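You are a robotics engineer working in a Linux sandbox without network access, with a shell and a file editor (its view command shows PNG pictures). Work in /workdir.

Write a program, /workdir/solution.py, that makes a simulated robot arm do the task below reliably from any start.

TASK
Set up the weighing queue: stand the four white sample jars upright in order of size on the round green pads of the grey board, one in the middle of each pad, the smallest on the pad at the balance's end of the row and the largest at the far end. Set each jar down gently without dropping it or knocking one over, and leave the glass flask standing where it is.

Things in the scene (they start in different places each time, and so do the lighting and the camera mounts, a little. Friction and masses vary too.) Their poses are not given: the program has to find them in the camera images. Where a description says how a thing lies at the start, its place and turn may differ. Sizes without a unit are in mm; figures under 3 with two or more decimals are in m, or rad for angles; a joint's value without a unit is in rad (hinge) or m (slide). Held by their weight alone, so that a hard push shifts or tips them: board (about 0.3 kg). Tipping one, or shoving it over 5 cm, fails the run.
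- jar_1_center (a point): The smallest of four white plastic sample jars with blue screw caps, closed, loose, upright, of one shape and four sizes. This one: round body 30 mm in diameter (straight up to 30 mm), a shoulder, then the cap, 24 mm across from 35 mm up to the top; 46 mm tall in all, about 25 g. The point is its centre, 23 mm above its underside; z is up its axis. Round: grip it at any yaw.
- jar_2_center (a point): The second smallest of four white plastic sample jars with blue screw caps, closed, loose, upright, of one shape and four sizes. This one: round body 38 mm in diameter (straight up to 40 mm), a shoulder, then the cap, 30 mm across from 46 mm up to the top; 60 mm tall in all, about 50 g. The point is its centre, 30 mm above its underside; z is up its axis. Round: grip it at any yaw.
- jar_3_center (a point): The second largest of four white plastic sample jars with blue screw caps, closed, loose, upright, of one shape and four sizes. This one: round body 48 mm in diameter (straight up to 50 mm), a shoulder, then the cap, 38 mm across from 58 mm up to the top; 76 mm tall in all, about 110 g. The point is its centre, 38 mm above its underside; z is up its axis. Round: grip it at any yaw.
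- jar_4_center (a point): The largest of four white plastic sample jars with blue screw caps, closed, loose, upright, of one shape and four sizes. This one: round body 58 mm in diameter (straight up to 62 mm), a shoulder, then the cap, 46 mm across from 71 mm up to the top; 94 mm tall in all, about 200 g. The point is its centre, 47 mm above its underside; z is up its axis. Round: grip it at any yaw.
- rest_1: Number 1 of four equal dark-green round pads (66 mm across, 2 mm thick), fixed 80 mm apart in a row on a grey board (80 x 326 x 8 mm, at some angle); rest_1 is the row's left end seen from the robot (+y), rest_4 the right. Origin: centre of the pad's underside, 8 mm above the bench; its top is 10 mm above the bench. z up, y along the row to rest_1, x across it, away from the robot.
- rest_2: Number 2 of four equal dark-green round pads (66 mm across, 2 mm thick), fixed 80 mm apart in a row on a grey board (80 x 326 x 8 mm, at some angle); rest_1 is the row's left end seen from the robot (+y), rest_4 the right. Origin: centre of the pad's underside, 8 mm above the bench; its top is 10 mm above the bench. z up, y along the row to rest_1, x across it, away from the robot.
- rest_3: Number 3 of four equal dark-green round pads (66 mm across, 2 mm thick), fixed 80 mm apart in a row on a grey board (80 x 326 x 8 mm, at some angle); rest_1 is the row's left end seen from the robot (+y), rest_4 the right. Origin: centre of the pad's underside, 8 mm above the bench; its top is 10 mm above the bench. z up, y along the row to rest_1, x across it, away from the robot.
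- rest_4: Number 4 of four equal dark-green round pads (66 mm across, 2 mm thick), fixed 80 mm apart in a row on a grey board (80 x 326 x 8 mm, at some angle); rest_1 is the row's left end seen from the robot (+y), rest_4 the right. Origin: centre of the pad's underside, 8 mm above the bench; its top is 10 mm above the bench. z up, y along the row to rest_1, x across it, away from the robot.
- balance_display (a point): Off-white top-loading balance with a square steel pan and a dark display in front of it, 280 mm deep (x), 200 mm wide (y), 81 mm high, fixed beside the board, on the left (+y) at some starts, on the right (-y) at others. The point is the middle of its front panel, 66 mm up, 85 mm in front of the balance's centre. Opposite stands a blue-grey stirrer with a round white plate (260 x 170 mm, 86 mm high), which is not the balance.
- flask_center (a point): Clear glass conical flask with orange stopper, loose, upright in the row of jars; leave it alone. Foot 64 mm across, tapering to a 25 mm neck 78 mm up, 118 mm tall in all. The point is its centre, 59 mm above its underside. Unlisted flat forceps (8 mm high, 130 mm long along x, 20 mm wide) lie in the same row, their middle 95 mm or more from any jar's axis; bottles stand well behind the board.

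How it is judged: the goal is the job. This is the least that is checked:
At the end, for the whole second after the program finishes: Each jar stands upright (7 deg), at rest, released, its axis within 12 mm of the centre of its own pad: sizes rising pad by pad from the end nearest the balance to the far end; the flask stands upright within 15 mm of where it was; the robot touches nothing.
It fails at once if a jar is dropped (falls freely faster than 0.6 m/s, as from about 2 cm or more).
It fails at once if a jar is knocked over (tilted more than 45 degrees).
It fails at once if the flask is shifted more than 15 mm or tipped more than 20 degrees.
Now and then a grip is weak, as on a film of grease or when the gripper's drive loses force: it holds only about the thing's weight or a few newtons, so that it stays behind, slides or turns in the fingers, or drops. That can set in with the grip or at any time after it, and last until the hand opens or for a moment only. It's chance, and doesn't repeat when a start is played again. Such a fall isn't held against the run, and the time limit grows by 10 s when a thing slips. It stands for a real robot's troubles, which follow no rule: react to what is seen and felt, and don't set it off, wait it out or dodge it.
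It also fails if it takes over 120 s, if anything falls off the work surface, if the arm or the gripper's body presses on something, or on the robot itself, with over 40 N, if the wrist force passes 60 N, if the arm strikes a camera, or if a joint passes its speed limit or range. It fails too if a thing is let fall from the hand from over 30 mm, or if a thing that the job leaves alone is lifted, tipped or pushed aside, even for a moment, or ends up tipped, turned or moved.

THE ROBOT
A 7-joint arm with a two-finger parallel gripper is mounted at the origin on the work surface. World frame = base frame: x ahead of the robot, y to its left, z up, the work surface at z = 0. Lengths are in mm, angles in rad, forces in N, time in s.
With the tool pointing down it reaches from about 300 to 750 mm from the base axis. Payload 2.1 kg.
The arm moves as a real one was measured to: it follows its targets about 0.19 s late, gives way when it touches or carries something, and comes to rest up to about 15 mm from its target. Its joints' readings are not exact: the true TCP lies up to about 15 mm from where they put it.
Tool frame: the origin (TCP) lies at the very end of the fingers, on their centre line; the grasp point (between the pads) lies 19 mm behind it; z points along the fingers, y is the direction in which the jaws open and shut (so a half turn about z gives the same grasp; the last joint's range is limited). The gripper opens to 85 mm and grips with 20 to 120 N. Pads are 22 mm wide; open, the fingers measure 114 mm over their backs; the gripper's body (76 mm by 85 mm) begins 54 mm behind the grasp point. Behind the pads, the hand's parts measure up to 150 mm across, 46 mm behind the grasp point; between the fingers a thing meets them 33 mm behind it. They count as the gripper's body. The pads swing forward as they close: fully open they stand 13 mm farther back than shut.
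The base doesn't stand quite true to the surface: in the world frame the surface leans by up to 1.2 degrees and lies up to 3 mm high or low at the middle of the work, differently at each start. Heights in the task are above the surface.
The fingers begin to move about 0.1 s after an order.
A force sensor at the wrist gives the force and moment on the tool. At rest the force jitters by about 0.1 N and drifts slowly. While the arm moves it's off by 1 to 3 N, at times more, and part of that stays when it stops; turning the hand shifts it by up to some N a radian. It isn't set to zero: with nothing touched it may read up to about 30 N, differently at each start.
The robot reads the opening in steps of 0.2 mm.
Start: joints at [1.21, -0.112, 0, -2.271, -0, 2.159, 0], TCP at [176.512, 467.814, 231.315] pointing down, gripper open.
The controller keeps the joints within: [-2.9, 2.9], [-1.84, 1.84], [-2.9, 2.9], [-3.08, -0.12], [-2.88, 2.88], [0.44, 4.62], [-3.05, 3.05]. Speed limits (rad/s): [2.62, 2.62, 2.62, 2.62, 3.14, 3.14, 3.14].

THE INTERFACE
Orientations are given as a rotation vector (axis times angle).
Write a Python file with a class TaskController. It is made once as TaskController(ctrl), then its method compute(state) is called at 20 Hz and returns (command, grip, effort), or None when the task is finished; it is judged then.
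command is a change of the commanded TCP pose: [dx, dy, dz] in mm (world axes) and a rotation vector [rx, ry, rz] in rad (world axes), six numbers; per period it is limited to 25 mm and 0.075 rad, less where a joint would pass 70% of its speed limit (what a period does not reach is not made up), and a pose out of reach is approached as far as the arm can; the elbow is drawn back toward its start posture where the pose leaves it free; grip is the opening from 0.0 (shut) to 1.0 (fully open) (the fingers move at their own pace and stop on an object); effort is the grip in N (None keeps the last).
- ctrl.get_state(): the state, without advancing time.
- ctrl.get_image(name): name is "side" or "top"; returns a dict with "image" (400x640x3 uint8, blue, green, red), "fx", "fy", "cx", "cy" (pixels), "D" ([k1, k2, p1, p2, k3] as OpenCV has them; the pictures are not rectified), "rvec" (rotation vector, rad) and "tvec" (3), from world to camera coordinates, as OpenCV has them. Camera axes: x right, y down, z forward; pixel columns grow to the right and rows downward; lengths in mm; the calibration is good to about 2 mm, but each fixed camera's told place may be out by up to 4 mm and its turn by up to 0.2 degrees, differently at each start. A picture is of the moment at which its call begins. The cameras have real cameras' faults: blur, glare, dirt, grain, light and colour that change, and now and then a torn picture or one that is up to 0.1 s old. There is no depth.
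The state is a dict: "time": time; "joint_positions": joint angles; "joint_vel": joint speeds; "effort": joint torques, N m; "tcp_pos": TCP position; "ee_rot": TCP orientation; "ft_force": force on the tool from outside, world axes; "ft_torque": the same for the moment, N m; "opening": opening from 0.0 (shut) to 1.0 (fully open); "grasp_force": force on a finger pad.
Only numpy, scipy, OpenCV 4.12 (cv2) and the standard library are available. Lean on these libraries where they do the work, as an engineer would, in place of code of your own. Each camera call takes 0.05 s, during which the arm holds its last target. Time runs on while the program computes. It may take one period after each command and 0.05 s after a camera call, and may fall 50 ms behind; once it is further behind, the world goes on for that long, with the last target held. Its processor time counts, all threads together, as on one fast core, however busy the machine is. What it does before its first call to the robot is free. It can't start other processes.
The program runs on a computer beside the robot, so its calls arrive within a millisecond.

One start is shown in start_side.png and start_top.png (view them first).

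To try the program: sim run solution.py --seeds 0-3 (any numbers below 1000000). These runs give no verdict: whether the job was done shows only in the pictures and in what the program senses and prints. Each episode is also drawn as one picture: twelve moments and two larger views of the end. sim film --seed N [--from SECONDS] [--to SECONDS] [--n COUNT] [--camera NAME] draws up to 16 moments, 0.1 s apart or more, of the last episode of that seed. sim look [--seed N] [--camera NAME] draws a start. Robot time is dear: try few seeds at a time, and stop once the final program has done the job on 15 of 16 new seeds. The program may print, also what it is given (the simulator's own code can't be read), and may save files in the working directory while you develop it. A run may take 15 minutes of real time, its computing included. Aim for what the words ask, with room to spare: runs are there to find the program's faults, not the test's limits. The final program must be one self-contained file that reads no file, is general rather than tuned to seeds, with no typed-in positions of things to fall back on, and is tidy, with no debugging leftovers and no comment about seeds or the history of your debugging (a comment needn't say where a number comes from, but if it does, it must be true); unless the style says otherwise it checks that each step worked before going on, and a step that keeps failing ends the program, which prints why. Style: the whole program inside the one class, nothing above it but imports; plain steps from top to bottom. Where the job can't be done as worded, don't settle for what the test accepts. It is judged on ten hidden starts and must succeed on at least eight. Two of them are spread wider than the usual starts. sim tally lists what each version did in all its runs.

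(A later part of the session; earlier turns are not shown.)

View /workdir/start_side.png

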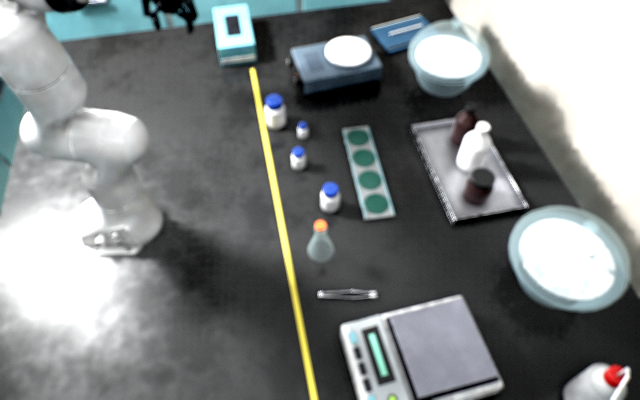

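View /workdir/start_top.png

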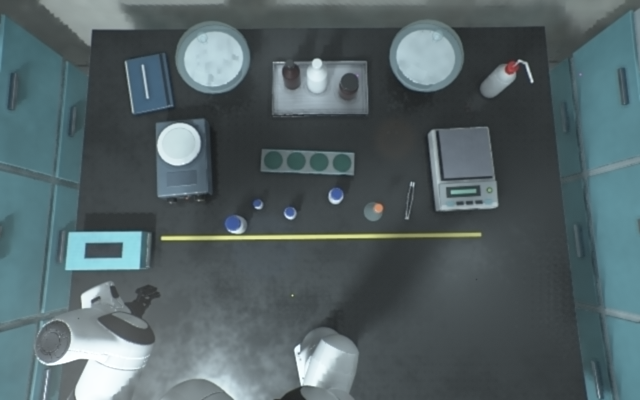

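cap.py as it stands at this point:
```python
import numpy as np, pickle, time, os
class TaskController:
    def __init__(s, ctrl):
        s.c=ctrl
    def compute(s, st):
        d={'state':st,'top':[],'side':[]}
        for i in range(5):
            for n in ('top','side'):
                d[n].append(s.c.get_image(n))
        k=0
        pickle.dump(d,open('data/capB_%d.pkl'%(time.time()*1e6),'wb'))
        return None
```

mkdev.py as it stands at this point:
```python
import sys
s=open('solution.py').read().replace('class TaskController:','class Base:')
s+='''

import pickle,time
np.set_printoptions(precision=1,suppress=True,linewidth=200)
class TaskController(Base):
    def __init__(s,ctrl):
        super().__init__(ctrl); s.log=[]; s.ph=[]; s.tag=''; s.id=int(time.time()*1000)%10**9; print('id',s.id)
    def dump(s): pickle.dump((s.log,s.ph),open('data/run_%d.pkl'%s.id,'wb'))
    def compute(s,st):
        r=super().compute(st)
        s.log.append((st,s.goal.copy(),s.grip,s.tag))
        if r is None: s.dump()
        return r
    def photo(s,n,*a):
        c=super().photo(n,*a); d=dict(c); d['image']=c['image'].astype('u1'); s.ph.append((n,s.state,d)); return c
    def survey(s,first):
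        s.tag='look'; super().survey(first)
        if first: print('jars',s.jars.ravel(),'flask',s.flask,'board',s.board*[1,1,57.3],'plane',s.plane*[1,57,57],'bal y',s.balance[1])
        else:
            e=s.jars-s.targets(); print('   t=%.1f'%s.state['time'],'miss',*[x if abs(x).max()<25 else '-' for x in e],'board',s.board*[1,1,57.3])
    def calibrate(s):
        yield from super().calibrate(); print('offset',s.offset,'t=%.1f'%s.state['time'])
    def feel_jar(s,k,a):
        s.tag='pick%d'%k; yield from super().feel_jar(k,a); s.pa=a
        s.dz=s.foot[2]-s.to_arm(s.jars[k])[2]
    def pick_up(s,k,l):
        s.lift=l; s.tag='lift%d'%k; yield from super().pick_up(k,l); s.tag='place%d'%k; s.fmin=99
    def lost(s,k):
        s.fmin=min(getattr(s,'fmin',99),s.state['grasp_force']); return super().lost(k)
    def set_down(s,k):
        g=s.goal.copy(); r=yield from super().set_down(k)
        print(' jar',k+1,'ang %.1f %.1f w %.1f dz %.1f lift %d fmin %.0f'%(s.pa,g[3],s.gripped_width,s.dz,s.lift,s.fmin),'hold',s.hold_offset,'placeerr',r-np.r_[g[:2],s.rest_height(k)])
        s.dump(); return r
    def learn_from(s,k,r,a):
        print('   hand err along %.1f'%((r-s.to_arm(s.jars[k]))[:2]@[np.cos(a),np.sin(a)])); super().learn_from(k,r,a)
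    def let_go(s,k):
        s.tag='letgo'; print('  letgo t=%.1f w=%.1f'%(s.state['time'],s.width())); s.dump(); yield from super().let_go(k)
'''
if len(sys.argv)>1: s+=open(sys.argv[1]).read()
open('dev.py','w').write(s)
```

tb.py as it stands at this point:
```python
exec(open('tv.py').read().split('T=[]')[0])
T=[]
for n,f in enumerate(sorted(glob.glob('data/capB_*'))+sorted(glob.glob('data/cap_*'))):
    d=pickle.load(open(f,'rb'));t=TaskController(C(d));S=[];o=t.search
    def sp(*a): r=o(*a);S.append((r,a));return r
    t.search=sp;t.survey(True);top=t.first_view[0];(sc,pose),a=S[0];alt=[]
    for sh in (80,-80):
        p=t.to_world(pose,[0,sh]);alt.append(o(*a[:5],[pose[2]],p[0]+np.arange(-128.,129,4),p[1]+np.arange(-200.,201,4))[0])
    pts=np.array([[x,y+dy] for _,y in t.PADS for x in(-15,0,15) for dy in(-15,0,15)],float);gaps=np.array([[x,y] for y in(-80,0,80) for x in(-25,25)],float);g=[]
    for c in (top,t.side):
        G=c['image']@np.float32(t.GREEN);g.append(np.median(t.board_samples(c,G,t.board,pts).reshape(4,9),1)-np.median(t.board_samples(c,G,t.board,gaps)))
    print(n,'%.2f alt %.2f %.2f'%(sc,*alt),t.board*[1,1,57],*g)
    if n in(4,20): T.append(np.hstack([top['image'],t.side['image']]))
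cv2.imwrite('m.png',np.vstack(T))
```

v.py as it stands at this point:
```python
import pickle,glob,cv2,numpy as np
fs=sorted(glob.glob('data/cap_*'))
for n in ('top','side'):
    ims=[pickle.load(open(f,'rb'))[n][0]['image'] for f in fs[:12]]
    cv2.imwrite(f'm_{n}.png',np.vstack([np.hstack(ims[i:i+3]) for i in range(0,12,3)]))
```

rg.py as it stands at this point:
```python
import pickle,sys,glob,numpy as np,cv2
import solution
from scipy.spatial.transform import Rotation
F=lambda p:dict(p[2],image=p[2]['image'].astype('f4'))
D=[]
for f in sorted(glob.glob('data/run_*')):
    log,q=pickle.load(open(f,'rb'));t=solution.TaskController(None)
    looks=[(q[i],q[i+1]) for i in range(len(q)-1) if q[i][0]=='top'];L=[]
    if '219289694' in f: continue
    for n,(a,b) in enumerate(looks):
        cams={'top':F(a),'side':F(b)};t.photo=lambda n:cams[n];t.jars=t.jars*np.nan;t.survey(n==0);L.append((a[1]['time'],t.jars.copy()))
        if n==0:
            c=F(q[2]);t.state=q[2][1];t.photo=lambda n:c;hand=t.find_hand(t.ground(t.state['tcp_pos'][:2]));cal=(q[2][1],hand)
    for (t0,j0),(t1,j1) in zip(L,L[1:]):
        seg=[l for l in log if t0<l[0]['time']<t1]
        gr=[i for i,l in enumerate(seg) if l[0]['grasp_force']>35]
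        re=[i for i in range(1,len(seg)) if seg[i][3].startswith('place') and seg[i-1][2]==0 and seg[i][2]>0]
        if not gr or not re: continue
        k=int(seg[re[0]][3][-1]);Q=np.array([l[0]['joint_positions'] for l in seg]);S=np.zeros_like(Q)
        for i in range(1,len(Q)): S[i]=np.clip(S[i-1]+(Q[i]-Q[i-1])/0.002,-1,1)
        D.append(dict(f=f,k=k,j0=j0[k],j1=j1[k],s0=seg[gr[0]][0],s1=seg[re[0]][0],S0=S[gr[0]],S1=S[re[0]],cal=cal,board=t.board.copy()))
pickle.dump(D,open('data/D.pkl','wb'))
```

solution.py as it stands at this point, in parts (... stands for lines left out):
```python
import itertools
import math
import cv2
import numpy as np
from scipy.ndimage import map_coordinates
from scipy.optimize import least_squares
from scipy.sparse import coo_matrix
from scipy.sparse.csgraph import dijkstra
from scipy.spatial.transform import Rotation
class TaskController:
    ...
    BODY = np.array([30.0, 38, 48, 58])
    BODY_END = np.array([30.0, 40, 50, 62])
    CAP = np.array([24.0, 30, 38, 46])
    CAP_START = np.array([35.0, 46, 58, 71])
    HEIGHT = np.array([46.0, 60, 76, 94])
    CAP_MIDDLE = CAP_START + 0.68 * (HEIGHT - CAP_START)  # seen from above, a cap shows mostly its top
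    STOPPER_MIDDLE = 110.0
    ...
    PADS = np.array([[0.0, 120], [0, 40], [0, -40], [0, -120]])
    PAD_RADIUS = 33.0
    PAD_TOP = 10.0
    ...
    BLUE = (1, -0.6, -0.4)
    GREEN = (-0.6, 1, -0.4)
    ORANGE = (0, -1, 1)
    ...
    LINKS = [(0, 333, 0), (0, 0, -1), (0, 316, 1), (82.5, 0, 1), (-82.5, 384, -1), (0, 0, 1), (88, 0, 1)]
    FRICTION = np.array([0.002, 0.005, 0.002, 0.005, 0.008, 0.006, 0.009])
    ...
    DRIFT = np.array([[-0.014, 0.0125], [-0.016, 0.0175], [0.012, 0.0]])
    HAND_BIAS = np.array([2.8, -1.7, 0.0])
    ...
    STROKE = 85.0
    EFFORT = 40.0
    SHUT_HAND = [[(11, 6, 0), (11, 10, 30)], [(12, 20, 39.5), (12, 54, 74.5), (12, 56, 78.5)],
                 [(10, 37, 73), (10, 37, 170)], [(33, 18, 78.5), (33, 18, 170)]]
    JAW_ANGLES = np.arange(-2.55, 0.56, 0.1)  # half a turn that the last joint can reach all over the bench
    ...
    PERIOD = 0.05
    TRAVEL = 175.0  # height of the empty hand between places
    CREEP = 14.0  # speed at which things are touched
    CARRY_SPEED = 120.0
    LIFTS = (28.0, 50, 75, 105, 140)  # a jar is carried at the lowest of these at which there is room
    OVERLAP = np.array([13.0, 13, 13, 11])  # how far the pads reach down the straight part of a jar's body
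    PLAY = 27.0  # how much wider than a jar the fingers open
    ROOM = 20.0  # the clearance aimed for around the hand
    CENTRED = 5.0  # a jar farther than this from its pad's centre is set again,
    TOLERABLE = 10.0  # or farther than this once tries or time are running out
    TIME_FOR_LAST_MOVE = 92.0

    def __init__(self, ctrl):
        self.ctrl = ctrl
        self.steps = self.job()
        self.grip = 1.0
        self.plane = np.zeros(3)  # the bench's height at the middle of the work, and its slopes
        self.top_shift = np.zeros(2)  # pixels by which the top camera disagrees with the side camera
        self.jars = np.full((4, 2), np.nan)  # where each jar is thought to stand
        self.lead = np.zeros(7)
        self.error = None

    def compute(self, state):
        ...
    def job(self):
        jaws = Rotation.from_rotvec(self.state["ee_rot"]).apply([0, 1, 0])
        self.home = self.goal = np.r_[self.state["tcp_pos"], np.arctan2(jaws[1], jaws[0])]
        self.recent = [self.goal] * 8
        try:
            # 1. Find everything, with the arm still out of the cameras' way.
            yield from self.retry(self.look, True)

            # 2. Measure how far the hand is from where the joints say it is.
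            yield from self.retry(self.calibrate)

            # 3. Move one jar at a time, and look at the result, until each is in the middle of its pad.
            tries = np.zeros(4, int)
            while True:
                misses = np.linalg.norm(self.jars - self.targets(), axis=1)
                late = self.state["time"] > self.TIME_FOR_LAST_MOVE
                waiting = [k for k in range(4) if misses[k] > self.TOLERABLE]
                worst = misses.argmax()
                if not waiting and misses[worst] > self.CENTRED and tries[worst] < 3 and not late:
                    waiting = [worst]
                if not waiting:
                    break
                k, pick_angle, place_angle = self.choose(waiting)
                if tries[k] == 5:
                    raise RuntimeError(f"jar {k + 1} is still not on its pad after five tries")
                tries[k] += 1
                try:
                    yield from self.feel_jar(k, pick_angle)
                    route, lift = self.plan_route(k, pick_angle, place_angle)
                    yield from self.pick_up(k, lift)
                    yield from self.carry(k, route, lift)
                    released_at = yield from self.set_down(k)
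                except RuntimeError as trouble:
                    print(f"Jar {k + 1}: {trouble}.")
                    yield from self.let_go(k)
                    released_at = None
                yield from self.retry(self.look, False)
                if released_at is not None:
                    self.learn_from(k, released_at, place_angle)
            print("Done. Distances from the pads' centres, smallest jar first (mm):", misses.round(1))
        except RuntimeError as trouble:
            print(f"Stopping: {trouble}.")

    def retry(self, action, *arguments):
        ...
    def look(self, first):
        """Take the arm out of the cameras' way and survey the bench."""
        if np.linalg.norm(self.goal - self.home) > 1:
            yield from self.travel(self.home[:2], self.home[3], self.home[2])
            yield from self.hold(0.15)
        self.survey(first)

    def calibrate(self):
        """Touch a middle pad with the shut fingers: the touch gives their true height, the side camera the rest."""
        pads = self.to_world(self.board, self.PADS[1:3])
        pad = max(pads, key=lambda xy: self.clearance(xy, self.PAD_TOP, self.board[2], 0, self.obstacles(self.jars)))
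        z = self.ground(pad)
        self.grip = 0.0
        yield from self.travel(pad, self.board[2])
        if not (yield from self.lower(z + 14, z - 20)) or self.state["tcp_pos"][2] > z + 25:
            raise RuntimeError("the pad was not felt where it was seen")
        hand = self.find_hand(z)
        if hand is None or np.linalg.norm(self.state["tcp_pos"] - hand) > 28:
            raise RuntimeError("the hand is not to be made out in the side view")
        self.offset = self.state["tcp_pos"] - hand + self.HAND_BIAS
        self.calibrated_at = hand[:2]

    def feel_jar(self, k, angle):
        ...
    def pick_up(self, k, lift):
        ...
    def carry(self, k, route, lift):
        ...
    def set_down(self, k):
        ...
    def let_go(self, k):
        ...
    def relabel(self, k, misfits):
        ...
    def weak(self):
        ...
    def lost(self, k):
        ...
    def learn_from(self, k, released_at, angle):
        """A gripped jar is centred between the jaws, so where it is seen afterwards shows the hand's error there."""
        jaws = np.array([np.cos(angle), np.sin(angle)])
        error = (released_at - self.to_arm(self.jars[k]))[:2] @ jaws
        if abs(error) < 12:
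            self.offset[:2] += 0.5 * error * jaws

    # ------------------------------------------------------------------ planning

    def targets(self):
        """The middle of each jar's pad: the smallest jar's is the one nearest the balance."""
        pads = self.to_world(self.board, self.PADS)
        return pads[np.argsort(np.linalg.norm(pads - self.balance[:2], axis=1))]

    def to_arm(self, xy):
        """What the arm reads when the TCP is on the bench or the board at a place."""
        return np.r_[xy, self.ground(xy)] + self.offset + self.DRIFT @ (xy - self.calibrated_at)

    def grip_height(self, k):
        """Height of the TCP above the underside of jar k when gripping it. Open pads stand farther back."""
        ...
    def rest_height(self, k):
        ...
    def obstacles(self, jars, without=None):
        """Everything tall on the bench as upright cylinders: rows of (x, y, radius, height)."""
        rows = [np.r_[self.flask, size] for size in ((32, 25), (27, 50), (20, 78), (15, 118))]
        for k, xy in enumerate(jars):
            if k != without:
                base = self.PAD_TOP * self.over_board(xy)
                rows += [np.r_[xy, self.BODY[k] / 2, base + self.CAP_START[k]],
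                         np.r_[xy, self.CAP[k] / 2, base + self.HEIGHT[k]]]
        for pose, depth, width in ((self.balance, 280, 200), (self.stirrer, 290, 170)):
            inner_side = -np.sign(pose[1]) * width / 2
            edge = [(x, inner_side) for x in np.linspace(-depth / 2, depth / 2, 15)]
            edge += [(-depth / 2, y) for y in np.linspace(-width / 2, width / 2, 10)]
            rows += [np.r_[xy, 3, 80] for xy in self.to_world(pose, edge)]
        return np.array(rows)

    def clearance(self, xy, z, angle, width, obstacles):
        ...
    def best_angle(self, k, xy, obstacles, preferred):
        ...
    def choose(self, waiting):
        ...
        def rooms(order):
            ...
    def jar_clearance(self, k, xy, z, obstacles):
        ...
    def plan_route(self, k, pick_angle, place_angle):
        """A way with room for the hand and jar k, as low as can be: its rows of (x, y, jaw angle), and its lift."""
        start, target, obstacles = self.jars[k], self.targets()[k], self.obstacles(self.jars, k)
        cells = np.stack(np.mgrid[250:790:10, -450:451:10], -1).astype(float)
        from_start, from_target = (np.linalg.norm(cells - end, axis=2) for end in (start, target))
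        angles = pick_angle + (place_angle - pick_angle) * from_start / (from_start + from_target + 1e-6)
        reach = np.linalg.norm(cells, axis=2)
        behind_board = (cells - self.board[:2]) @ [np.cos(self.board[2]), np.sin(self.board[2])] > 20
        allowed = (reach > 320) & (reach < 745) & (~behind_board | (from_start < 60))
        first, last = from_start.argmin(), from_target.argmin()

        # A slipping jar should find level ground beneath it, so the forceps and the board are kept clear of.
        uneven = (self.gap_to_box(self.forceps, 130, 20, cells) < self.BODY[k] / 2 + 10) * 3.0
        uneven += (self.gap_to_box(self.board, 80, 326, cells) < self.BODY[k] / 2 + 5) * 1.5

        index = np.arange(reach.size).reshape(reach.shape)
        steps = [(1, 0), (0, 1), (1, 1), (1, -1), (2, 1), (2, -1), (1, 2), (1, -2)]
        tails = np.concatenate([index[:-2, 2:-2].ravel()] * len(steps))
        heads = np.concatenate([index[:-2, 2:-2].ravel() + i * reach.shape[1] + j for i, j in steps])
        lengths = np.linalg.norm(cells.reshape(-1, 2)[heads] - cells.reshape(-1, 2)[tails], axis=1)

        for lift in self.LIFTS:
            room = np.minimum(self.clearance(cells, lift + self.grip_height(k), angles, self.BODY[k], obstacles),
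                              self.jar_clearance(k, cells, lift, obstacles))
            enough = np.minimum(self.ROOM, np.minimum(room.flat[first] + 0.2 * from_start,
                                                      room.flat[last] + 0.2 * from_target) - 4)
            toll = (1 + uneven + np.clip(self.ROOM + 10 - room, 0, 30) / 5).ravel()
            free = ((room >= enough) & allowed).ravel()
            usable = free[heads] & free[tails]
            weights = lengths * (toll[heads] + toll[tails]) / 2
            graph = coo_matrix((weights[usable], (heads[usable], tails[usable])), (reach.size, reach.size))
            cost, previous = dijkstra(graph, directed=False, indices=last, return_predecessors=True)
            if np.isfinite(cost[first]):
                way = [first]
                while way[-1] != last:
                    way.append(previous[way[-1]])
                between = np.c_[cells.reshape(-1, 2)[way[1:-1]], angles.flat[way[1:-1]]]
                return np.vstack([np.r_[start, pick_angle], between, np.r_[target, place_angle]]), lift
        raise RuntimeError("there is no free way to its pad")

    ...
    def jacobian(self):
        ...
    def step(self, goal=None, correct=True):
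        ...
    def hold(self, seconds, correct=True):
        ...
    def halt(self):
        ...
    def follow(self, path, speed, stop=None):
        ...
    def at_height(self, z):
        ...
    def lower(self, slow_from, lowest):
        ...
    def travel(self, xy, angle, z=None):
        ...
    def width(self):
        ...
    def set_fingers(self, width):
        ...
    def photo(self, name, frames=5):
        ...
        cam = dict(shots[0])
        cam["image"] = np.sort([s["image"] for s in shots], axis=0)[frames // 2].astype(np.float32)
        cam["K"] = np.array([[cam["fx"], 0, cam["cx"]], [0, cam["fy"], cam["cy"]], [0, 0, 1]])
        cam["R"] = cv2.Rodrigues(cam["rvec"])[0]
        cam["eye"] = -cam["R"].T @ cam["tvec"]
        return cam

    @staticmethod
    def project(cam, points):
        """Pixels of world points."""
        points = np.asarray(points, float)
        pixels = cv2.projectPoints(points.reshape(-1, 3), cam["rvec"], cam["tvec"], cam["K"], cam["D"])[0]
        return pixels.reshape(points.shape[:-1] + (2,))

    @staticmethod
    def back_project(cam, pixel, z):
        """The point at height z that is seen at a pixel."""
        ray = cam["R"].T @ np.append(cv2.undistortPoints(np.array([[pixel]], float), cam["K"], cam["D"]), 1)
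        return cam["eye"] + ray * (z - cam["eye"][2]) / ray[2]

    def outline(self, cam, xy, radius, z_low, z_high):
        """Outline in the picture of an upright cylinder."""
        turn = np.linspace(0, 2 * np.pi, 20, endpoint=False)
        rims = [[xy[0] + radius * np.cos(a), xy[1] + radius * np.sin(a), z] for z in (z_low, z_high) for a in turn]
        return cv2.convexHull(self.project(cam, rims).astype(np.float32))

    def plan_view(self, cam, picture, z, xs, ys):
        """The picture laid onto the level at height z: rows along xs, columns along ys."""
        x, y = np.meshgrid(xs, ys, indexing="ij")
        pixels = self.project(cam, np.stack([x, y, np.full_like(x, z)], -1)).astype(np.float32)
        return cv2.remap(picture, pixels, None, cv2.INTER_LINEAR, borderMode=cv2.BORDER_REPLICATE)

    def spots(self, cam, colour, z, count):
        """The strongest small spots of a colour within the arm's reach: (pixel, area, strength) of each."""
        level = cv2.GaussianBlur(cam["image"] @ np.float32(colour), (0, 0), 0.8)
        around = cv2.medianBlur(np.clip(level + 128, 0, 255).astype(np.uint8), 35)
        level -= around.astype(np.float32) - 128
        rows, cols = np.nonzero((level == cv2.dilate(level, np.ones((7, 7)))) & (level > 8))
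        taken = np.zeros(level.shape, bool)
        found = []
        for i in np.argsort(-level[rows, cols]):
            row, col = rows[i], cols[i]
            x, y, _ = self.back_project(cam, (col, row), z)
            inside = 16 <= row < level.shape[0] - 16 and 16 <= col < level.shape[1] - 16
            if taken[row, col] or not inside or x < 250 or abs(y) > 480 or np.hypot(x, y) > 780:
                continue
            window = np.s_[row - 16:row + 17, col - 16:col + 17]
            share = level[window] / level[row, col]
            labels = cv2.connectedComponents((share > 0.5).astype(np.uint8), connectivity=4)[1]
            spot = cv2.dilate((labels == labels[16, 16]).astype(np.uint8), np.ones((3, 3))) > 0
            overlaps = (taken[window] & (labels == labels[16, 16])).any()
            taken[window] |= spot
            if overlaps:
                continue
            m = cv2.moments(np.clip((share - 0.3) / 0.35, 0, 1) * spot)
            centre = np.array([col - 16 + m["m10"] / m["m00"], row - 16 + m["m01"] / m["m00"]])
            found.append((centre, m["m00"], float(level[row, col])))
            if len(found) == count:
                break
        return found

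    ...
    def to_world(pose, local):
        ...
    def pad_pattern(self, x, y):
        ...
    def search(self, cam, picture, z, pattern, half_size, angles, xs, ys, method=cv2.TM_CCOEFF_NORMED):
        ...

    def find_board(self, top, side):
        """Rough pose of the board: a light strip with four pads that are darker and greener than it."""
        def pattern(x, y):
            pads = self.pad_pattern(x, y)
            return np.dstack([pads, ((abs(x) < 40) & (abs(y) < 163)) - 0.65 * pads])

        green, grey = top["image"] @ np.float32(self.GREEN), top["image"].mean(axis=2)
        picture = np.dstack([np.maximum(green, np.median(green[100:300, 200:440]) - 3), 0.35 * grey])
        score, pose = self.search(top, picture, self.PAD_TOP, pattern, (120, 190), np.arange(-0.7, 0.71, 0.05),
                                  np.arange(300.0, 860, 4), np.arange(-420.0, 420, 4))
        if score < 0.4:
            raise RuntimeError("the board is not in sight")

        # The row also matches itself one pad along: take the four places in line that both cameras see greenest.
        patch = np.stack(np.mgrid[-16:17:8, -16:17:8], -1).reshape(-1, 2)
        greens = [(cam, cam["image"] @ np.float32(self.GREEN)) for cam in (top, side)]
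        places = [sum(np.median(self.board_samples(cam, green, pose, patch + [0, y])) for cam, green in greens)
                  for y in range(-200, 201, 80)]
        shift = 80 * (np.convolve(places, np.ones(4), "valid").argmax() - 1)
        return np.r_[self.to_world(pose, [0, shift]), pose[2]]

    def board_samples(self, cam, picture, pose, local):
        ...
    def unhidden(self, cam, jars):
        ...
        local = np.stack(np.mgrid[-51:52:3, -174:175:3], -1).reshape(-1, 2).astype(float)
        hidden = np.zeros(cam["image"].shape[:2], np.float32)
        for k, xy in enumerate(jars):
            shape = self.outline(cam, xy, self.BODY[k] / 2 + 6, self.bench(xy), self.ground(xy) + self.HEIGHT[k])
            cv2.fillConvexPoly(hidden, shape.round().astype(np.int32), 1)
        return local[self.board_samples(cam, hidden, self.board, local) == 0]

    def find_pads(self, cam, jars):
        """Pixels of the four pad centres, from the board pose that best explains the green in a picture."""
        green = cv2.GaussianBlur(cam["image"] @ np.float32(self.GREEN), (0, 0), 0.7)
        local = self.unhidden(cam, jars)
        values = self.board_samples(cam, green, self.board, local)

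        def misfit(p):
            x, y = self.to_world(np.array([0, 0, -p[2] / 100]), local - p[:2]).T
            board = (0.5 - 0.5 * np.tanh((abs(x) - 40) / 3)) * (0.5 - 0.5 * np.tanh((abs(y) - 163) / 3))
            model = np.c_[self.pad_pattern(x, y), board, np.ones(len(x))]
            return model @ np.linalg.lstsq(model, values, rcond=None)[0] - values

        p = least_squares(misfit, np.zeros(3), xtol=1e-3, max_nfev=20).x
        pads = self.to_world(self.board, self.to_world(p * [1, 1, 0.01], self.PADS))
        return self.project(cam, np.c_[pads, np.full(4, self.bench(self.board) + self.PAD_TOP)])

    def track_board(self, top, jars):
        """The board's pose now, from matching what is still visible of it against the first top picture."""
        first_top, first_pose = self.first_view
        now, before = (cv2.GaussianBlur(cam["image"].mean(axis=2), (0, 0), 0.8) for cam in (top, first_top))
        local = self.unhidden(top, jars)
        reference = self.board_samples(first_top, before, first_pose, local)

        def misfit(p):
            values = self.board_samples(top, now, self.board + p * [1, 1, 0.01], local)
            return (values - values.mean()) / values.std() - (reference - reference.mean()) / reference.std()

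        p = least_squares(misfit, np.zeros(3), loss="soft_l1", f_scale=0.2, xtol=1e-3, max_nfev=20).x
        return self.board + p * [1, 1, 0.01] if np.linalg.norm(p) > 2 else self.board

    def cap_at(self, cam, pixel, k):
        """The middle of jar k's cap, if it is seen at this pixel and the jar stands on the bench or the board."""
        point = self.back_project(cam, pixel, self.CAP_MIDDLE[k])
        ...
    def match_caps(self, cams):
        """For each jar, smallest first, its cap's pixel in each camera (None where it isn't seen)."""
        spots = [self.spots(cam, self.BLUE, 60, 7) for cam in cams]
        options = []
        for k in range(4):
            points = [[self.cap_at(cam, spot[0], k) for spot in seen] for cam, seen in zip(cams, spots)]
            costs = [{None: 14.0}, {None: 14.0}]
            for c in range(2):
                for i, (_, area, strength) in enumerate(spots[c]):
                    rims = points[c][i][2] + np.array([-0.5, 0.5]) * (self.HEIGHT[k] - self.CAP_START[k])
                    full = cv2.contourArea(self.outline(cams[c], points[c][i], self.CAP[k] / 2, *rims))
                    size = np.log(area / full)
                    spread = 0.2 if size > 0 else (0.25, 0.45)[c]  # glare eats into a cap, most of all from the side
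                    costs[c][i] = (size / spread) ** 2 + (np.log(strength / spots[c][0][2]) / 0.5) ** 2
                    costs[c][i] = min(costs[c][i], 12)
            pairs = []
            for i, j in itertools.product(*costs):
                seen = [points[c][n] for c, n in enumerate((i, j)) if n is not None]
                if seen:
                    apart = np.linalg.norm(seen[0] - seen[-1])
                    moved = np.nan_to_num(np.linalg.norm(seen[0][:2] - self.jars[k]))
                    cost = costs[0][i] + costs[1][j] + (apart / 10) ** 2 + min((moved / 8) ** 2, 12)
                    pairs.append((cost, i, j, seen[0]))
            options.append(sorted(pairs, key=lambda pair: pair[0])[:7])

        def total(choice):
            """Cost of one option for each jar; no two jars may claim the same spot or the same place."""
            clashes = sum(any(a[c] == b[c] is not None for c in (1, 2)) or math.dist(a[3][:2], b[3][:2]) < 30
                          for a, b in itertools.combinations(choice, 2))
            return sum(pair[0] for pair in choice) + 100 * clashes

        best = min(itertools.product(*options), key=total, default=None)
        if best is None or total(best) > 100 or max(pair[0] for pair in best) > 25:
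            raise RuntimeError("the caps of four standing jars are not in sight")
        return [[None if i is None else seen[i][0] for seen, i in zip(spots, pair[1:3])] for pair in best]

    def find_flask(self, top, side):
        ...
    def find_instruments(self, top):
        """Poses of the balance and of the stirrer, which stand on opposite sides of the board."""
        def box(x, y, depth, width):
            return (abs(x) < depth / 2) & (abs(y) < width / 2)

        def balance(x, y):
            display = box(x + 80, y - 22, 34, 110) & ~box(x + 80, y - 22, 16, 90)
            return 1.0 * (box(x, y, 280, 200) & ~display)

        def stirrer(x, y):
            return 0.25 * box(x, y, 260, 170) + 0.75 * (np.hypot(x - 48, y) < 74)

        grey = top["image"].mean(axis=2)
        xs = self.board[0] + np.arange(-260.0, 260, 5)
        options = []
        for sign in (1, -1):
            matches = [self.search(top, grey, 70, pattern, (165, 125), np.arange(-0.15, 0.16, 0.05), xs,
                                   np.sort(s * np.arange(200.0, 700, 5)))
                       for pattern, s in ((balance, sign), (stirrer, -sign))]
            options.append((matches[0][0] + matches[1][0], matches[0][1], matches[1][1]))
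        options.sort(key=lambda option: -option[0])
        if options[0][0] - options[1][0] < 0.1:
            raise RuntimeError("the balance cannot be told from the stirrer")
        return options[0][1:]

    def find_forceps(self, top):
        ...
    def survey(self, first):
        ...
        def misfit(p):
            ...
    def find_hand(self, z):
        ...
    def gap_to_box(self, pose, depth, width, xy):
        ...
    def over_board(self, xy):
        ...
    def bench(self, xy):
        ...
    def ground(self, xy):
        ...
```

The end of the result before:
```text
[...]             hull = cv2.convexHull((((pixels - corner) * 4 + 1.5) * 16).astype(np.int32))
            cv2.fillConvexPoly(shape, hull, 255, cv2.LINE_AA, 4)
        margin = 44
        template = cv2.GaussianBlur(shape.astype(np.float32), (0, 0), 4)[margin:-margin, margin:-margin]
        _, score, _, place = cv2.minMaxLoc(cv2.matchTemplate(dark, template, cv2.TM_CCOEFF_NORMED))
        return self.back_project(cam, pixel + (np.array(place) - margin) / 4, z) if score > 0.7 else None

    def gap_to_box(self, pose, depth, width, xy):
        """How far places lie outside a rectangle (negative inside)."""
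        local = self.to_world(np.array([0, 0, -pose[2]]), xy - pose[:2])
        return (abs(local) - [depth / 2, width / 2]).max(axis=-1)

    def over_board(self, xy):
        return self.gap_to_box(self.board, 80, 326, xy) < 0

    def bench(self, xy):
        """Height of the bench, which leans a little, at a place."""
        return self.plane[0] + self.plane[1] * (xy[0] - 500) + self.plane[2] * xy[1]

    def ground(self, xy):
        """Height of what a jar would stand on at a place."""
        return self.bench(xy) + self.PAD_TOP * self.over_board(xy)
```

```bash
cd /workdir; python3 - <<'E'
exec(open('ed.py').read())
rep('''            yield from self.retry(self.calibrate)
''','''            yield from self.retry(self.calibrate, itertools.cycle(self.pads_to_touch()))
''')
between('    def calibrate(self)','        z = self.ground(pad)','''    def calibrate(self, pads):
        """Touch a pad with the shut fingers: the touch gives their true height, the side camera the rest."""
        pad = next(pads)
''')
rep('''    def to_arm(self''','''    def pads_to_touch(self):
        """The pads with room to spare for the shut hand, the middle ones first; failing any, the roomiest."""
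        pads = self.to_world(self.board, self.PADS[[1, 2, 0, 3]])
        room = self.clearance(pads, self.PAD_TOP, np.full(4, self.board[2]), 0, self.obstacles(self.jars))
        return pads[room >= min(2 * self.ROOM, room.max())]

    def to_arm(self''')
rep('allowed = (reach > 320) & (reach < 745) & (~behind_board | (from_start < 60))','allowed = ((reach > 320) & (reach < 745) & ~behind_board) | (from_start < 60)')
rep('if abs(error) < 12:','if abs(error) < 20:')
rep('np.median(green[100:300, 200:440])','np.median(green)')
rep('''                    costs[c][i] = (size / spread) ** 2 + (np.log(strength / spots[c][0][2]) / 0.5) ** 2
                    costs[c][i] = min(costs[c][i], 12)
''','''                    costs[c][i] = min((size / spread) ** 2 + (np.log(strength / spots[c][0][2]) / 0.5) ** 2, 12)
''')
rep('''        self.lead = np.zeros(7)
        self.error = None
''','''        self.lead = np.zeros(7)  # how far each joint's target is pushed ahead against friction
        self.error = None  # the arm's tracking error one period ago
''')
rep('''        self.recent = [self.goal] * 8
''','''        self.recent = [self.goal] * 8  # the latest goals, whose mean is where the lagging arm should be
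''')
rep('''    CENTRED = 5.0  # a jar farther than this from its pad's centre is set again,
    TOLERABLE = 10.0  # or farther than this once tries or time are running out
    TIME_FOR_LAST_MOVE = 92.0
''','''    CENTRED = 5.0  # a jar farther than this from its pad's centre is set again while there is time
    TOLERABLE = 10.0  # a jar farther than this is set again in any case
    TIME_FOR_LAST_MOVE = 92.0  # no fine correction is begun after this
''')
rep('''"""Everything tall''','''"""Everything tall''')
rep('''        gaps = []
''','''        gaps = []
        # The hand as boxes: fingers, their links, the knuckles and the body.
''')
save()
s=open('mkdev.py').read()
rep("def calibrate(s):\n        yield from super().calibrate()","def calibrate(s,p):\n        yield from super().calibrate(p)")
open('mkdev.py','w').write(s)
E
cat > tc.py <<'E'
exec(open('tv.py').read().split('T=[]')[0])
for n,f in enumerate(sorted(glob.glob('data/capB_*'))+sorted(glob.glob('data/cap_*'))):
    t=TaskController(C(pickle.load(open(f,'rb'))));t.survey(True);p=t.pads_to_touch()
    print(n,t.board[:2].round(),len(p),'%.0f'%t.clearance(p[0],10,t.board[2],0,t.obstacles(t.jars)),end=' | ')
print();o=cv2.minMaxLoc;S=[]
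def mm(x): r=o(x);S.append(r[1]);return r
cv2.minMaxLoc=mm;F=lambda p:dict(p[2],image=p[2]['image'].astype('f4'))
for f in sorted(glob.glob('data/run_*')):
    log,q=pickle.load(open(f,'rb'));t.side=F(q[1]);t.state=q[2][1];t.photo=lambda n:F(q[2]);t.find_hand(10)
print(np.round(S,2)*100)
E
python3 tc.py; awk 'length>120' solution.py; sim run solution.py --seeds 1000-1007
```

```text
0 [621.   5.] 1 78 | 1 [639.   7.] 4 120 | 2 [648. -22.] 1 49 | 3 [620. -31.] 3 41 | 4 [638.  27.] 2 76 | 5 [651. -68.] 2 80 | 6 [636.  68.] 4 82 | 7 [634.  -5.] 4 126 | 8 [649.  28.] 3 68 | 9 [652.   1.] 4 76 | 10 [632.  52.] 2 56 | 11 [625. -44.] 4 60 | 12 [620.  43.] 4 74 | 13 [616. -48.] 3 79 | 14 [642. -48.] 2 74 | 15 [640.  10.] 2 97 | 16 [624.  56.] 4 213 | 17 [647. -47.] 3 70 | 18 [650.  38.] 4 175 | 19 [653.  61.] 4 130 | 20 [638. -70.] 3 106 | 21 [636. -26.] 4 65 | 22 [645. -49.] 4 126 | 23 [642. -61.] 4 100 | 24 [633.  58.] 3 60 | 25 [636. -31.] 1 53 | 26 [643.  45.] 3 54 | 27 [618. -41.] 3 55 | 28 [644.   3.] 3 122 | 29 [628. -24.] 3 115 | 30 [636. -20.] 4 91 | 31 [635.  60.] 2 72 | 32 [624.  61.] 2 72 | 33 [641. -27.] 2 57 | 34 [647. -35.] 2 87 | 35 [619.  -1.] 2 79 | 
[95. 97. 99. 96. 96. 96. 89. 96. 89. 96. 97. 98. 96. 97. 95.]
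seed 1000: ran (86.28 s, 0.68 s of it while the program computed)
  peaks (forces smoothed over 0.04 s; joint_speed as a share of its limit): {'wrist_N': 9.95, 'joint_speed': 0.41}
  printed:
    Trying again: the board is not in sight.
    Jar 4: the grip is weak; gripping again.
    Jar 1: the grip is weak; gripping again.
    Done. Distances from the pads' centres, smallest jar first (mm): [4.9 0.8 4.9 2.1]
seed 1001: ran (71.83 s, 0.48 s of it while the program computed)
  peaks (forces smoothed over 0.04 s; joint_speed as a share of its limit): {'wrist_N': 8.25, 'joint_speed': 0.55}
  printed:
    Done. Distances from the pads' centres, smallest jar first (mm): [2.4 2.  2.3 2.3]
seed 1002: ran (68.69 s, 0.54 s of it while the program computed)
  peaks (forces smoothed over 0.04 s; joint_speed as a share of its limit): {'wrist_N': 7.89, 'joint_speed': 0.45}
  printed:
    Done. Distances from the pads' centres, smallest jar first (mm): [2.3 2.1 2.2 1.8]
seed 1003: ran (70.96 s, 0.46 s of it while the program computed)
  peaks (forces smoothed over 0.04 s; joint_speed as a share of its limit): {'wrist_N': 8.79, 'joint_speed': 0.52}
  printed:
    Jar 4: the grip is weak; gripping again.
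    Done. Distances from the pads' centres, smallest jar first (mm): [2.4 1.8 0.6 0.8]
seed 1004: ran (75.67 s, 0.52 s of it while the program computed)
  peaks (forces smoothed over 0.04 s; joint_speed as a share of its limit): {'wrist_N': 8.37, 'joint_speed': 0.46}
  printed:
    Done. Distances from the pads' centres, smallest jar first (mm): [1.4 2.4 1.3 0.7]
seed 1005: ran (76.29 s, 0.49 s of it while the program computed)
  peaks (forces smoothed over 0.04 s; joint_speed as a share of its limit): {'wrist_N': 8.33, 'joint_speed': 0.49}
  printed:
    Jar 3: the grip is weak; gripping again.
    Done. Distances from the pads' centres, smallest jar first (mm): [2.3 1.6 0.7 1.4]
seed 1006: ran (94.88 s, 0.43 s of it while the program computed)
  peaks (forces smoothed over 0.04 s; joint_speed as a share of its limit): {'wrist_N': 9.01, 'joint_speed': 0.44}
  printed:
    Jar 1: the grip is weak; gripping again.
    Done. Distances from the pads' centres, smallest jar first (mm): [2.8 3.6 1.3 3.3]
seed 1007: ran (74.83 s, 0.47 s of it while the program computed)
  peaks (forces smoothed over 0.04 s; joint_speed as a share of its limit): {'wrist_N': 8.95, 'joint_speed': 0.4}
  printed:
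    Done. Distances from the pads' centres, smallest jar first (mm): [1.2 0.9 2.2 3. ]
seed 1000 drawn, picture: /workdir/pics/film_71_1000.png
seed 1001 drawn, picture: /workdir/pics/film_71_1001.png
seed 1002 drawn, picture: /workdir/pics/film_71_1002.png
seed 1003 drawn, picture: /workdir/pics/film_71_1003.png
seed 1004 drawn, picture: /workdir/pics/film_71_1004.png
seed 1005 drawn, picture: /workdir/pics/film_71_1005.png
seed 1006 drawn, picture: /workdir/pics/film_71_1006.png
seed 1007 drawn, picture: /workdir/pics/film_71_1007.png
8 run
```

```bash
cd /workdir; sed -i "s#data/capB_#data/capC_#" cap.py; sim run cap.py --seeds 1000 | tail -1; cat > td.py <<'E'
exec(open('tv.py').read().split('T=[]')[0])
d=pickle.load(open(glob.glob('data/capC_*')[0],'rb'));t=TaskController(C(d));o=t.search
def sp(*a): r=o(*a);print(r);return r
t.search=sp
try: t.survey(True)
except RuntimeError as e: print(e)
import numpy as np
cv2.imwrite('m.png',np.vstack([np.hstack([x['image'] for x in d['top'][:3]]),np.hstack([d['top'][3]['image'],t.photo('top')['image'].astype('u1'),t.photo('side')['image'].astype('u1')])]))
E
python3 td.py
cat > ends.py <<'E'
import cv2,sys,numpy as np
T=[]
for f in sys.argv[1:]:
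    I=cv2.imread(f)[675:];a=cv2.resize(I[130:300,90:510],None,fx=1.5,fy=1.5,interpolation=cv2.INTER_CUBIC);b=cv2.resize(I[130:330,830:1060],(293,255),interpolation=cv2.INTER_CUBIC)
    J=np.hstack([a,b]);cv2.putText(J,f[-8:-4],(5,20),0,.7,(0,255,255),2);T.append(J)
cv2.imwrite('m2.png',np.vstack([np.hstack(T[i:i+2]) for i in range(0,len(T),2)]))
E
python3 ends.py pics/film_71_100?.png
```

View /workdir/m.png

View /workdir/m2.png

```text
1 run
(0.389840692281723, array([636. ,  16. ,  -0.2]))
the board is not in sight
```

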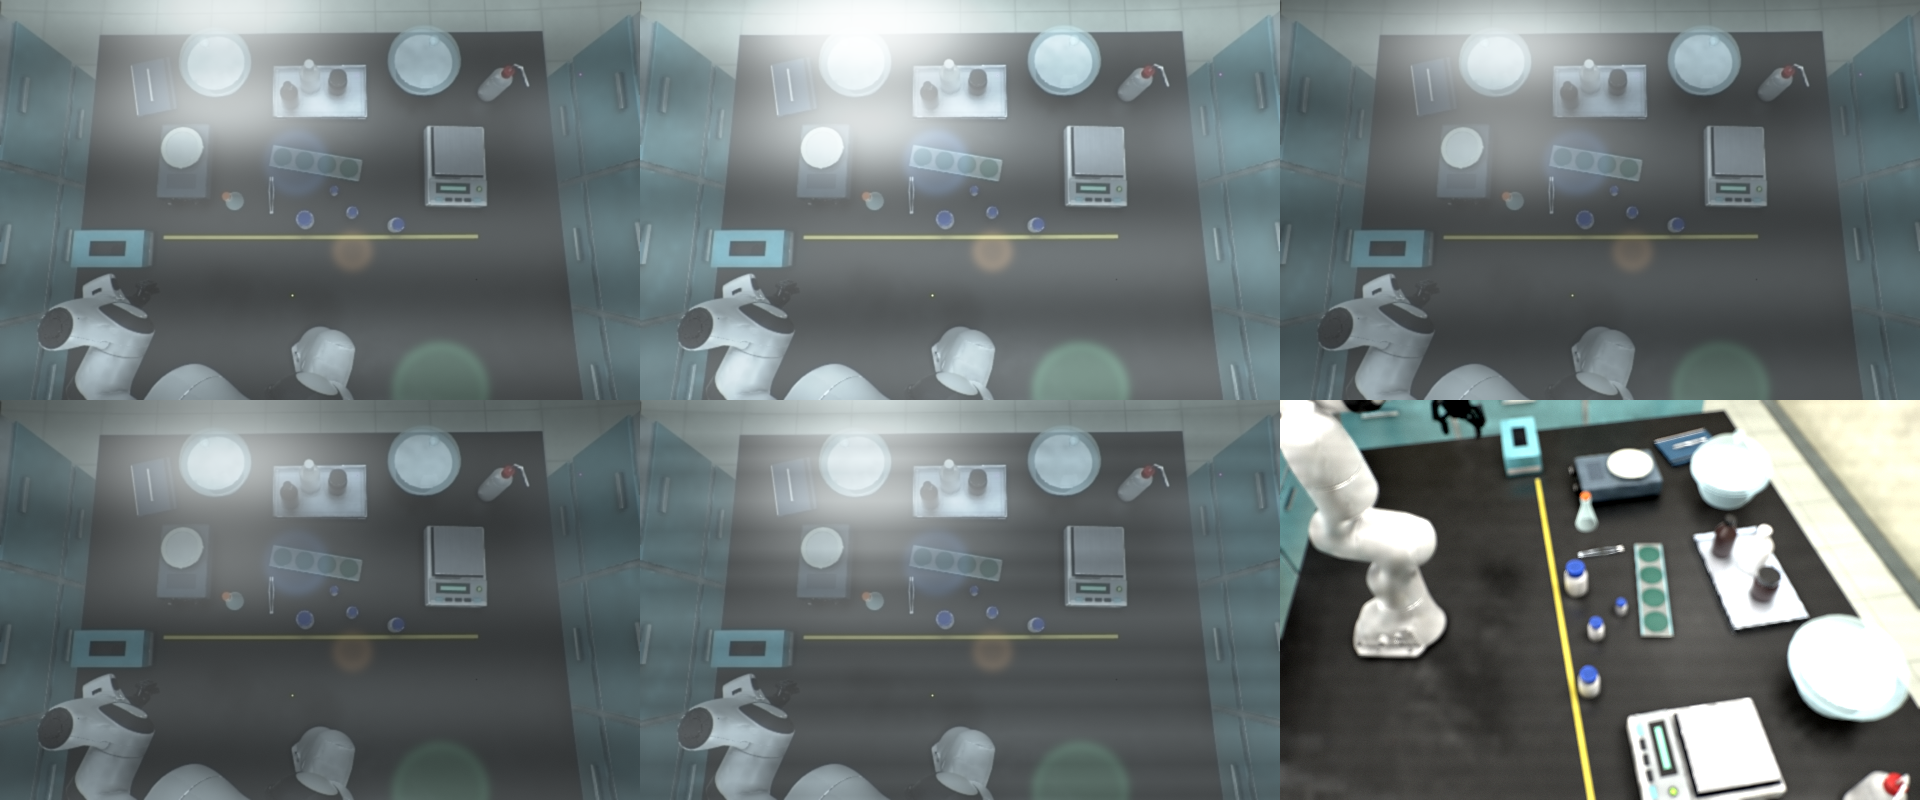

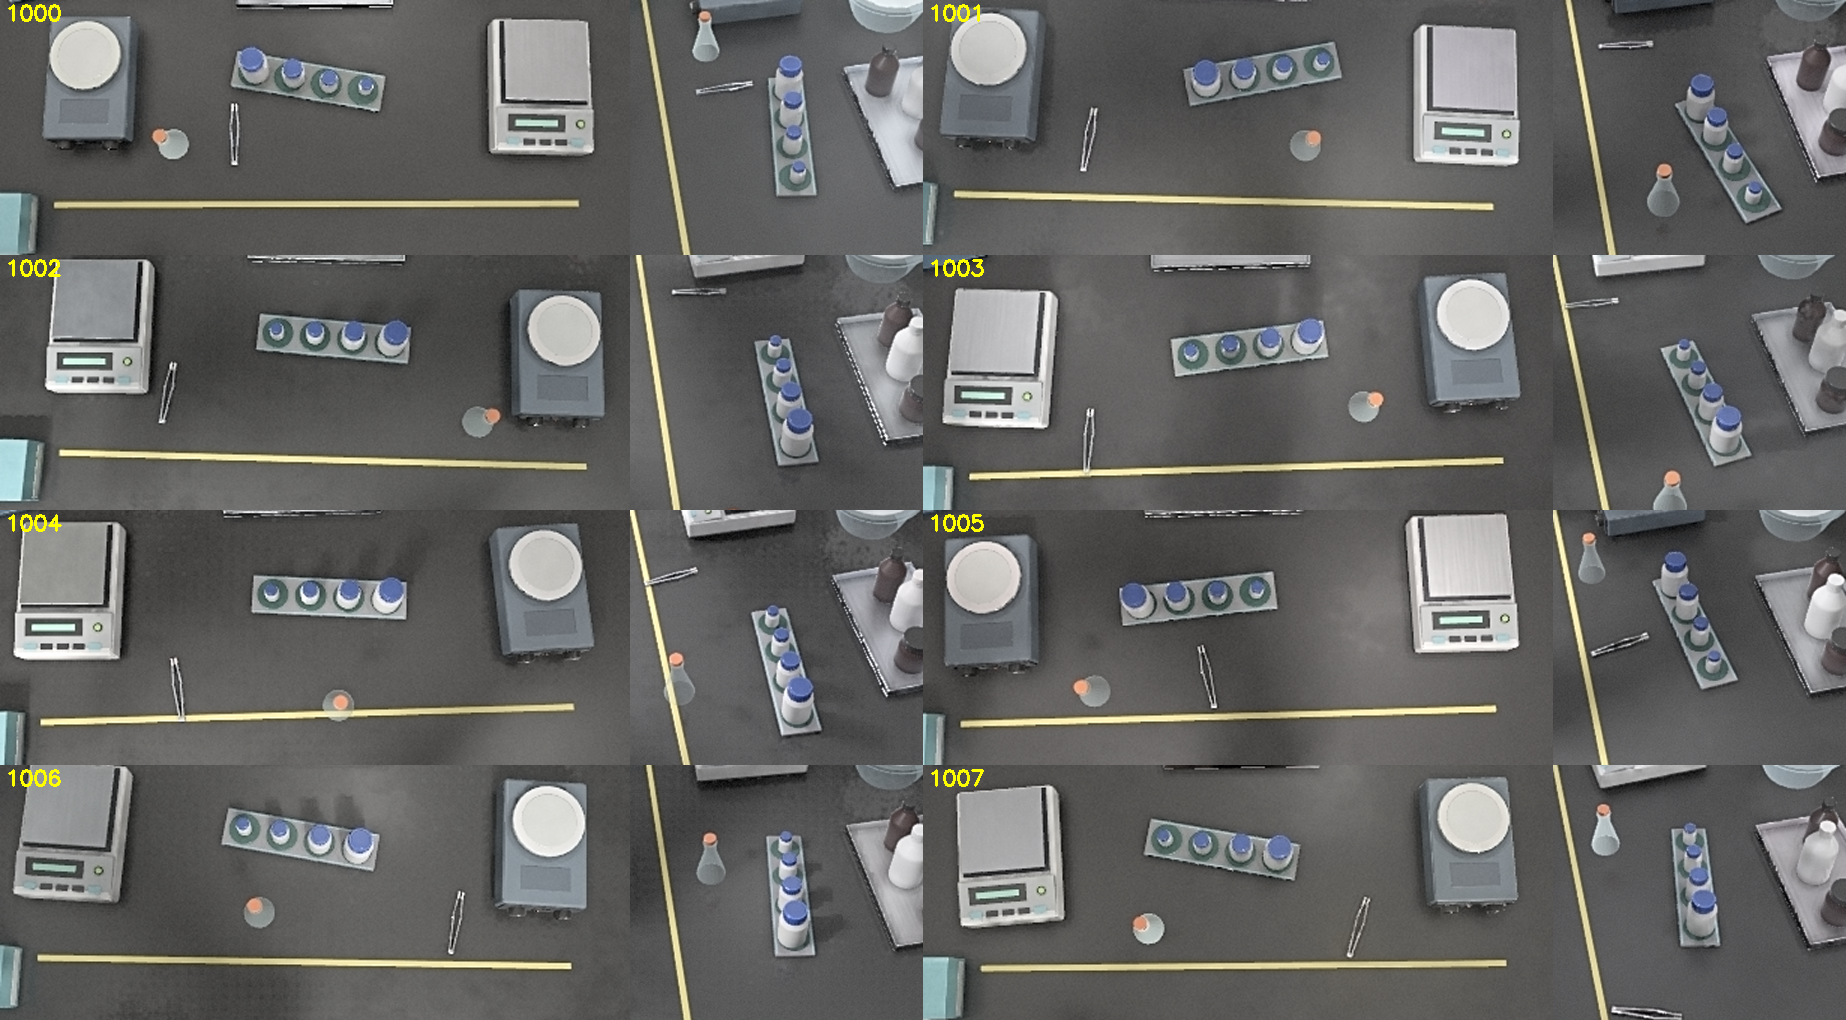

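```bash
cd /workdir; python3 - <<'E'
exec(open('ed.py').read())
between('''        green, grey = top["image"] @''','''        if score < 0.4:''','''        matches = []
        for cam in (top, side):
            picture = np.dstack([cam["image"] @ np.float32(self.GREEN), 0.35 * cam["image"].mean(axis=2)])
            matches.append(self.search(cam, self.without_glare(picture, 14), self.PAD_TOP, pattern, (70, 190),
                                       np.arange(-0.7, 0.71, 0.05),
                                       np.arange(350.0, 840, 4), np.arange(-420.0, 420, 4)))
        score, pose = max(matches, key=lambda match: match[0])
''')
rep('''    def spots(self''','''    @staticmethod
    def without_glare(picture, blur):
        """The picture less its smooth part, which is where glare and flare lie."""
        return picture - cv2.GaussianBlur(picture, (0, 0), blur)

    def spots(self''')
rep('''        places = [sum(np.median(self.board_samples(cam, green, pose, patch + [0, y])) for cam, green in greens)
''','''        places = [sum(np.median(self.board_samples(cam, green, pose, patch + [0, y])) for cam, green in greens)
''')
rep('''[(cam, cam["image"] @ np.float32(self.GREEN)) for cam in (top, side)]''','''[(cam, self.without_glare(cam["image"] @ np.float32(self.GREEN), 14)) for cam in (top, side)]''')
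rep('''    def find_pads(self''','''    @staticmethod
    def unexplained(values, shapes, local):
        """What is left of values sampled on the board once shapes and smooth glare have explained what they can."""
        x, y = local.T / 170
        model = np.c_[shapes, np.polynomial.legendre.legvander2d(x, y, (1, 5))]
        return values - model @ np.linalg.lstsq(model, values, rcond=None)[0]

    def find_pads(self''')
rep('''            model = np.c_[self.pad_pattern(x, y), board, np.ones(len(x))]
            return model @ np.linalg.lstsq(model, values, rcond=None)[0] - values
''','''            return self.unexplained(values, np.c_[self.pad_pattern(x, y), board], local)
''')
rep('''            return (values - values.mean()) / values.std() - (reference - reference.mean()) / reference.std()
''','''            return self.unexplained(reference, values, local)
''')
rep('loss="soft_l1", f_scale=0.2,','loss="soft_l1", f_scale=5,')
rep('''        grey = top["image"].mean(axis=2)
        xs =''','''        grey = self.without_glare(top["image"].mean(axis=2), 40)
        xs =''')
save()
E
cat > aug.py <<'E'
import os;os.environ['OMP_NUM_THREADS']=os.environ['OPENBLAS_NUM_THREADS']='1'
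exec(open('tv.py').read().split('T=[]')[0])
from multiprocessing import Pool
cv2.setNumThreads(1)
Y,X=np.mgrid[:400,:640]
def job(a):
    n,f=a;rng=np.random.default_rng(n);d=pickle.load(open(f,'rb'));t=TaskController(C(d));t0=time.process_time();t.survey(True);dt=time.process_time()-t0;out=[]
    for rep in range(4):
        e=dict(d);nm=('top','top','side','top')[rep];c=t.photo(nm);tg=[t.board[:2],t.jars[rng.integers(4)],t.board[:2],[t.balance[:2],t.stirrer[:2],t.flask][rng.integers(3)]][rep]
        u=t.project(c,np.r_[tg,40])+rng.normal(0,18,2);col=[(45,12,0),(0,18,42),(8,35,8)][rng.integers(3)];R=rng.uniform(20,40)
        disc=1/(1+np.exp(np.clip((np.hypot(X-u[0],Y-u[1])-R)/2,-30,30)));v=u+rng.normal(0,90,2);veil=rng.uniform(40,140)*np.exp(-((X-v[0])**2+(Y-v[1])**2)/2/80**2);g=rng.uniform(.55,1)
        e[nm]=[dict(x,image=np.clip(x['image']*g+disc[...,None]*col+veil[...,None],0,255).astype('u1')) for x in d[nm]]
        s=TaskController(C(e))
        try:
            s.survey(True);r=[np.abs(s.jars-t.jars).max(),np.abs(s.targets()-t.targets()).max(),np.abs(s.flask-t.flask).max(),np.abs(s.balance-t.balance).max(),np.abs(s.stirrer-t.stirrer).max()]
            if r[0]>5 or r[1]>4 or r[2]>6 or max(r[3:])>16: out.append((rep,col,np.round(r).tolist()))
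        except RuntimeError as x: out.append((rep,col,str(x)))
    return n,out,dt,t.board
R=Pool(4).map(job,list(enumerate(sorted(glob.glob('data/cap*')))))
for n,o,dt,b in R:
    if o: print(n,o)
print(max(r[2] for r in R),*[r[3][:2].round() for r in R])
E
time python3 aug.py; python3 td.py | head -2; python3 an.py data/run_21992* data/run_219289694.pkl | grep -o 'board.*' | uniq -c
```

```text
2 [(1, (0, 18, 42), [1.0, 0.0, 10.0, 0.0, 5.0])]
4 [(2, (45, 12, 0), [2.0, 6.0, 0.0, 1.0, 5.0]), (3, (0, 18, 42), [1.0, 0.0, 7.0, 0.0, 5.0])]
6 [(0, (0, 18, 42), [1.0, 1.0, 7.0, 1.0, 1.0])]
7 [(0, (8, 35, 8), [1.0, 0.0, 8.0, 0.0, 0.0]), (1, (0, 18, 42), [0.0, 0.0, 8.0, 0.0, 0.0])]
10 [(0, (0, 18, 42), "the flask's stopper is not in sight")]
26 [(2, (8, 35, 8), [1.0, 6.0, 0.0, 2.0, 2.0])]
31 [(0, (45, 12, 0), [11.0, 4.0, 1.0, 1.0, 1.0])]
34 [(0, (45, 12, 0), [2.0, 2.0, 6.0, 4.0, 4.0]), (1, (8, 35, 8), [8.0, 1.0, 5.0, 5.0, 4.0])]
3.074542520999998 [620.   5.] [639.   7.] [648. -22.] [620. -31.] [638.  27.] [650. -68.] [636.  68.] [634.  -5.] [649.  28.] [652.   1.] [632.  52.] [626. -44.] [619.  44.] [617. -48.] [641. -48.] [640.   9.] [623.  56.] [646. -47.] [649.  38.] [651.  61.] [638. -70.] [636. -26.] [645. -49.] [642. -61.] [630.  13.] [633.  58.] [636. -31.] [643.  45.] [618. -41.] [644.   3.] [628. -24.] [636. -20.] [634.  60.] [625.  60.] [641. -27.] [646. -35.] [619.  -1.]
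(0.6583406925201416, array([634. ,  16. ,  -0.2]))
(0.8110211491584778, array([630. ,  12. ,  -0.1]))
      5 board [619.8  67.4 -11. ]
      5 board [642.4 -20.9  12.6]
      6 board [636.2  43.3 -15.4]
      6 board [641.2  50.4  -8.1]

real	2m33.087s
user	9m4.760s
sys	0m13.836s
Traceback (most recent call last):
  File "/workdir/an.py", line 16, in <module>
    t.photo=lambda n:cams[n];t.survey(n==0)
                             ~~~~~~~~^^^^^^
  File "/workdir/solution.py", line 753, in survey
    caps = self.match_caps((top, side))
  File "/workdir/solution.py", line 697, in match_caps
    raise RuntimeError("the caps of four standing jars are not in sight")
RuntimeError: the caps of four standing jars are not in sight
```

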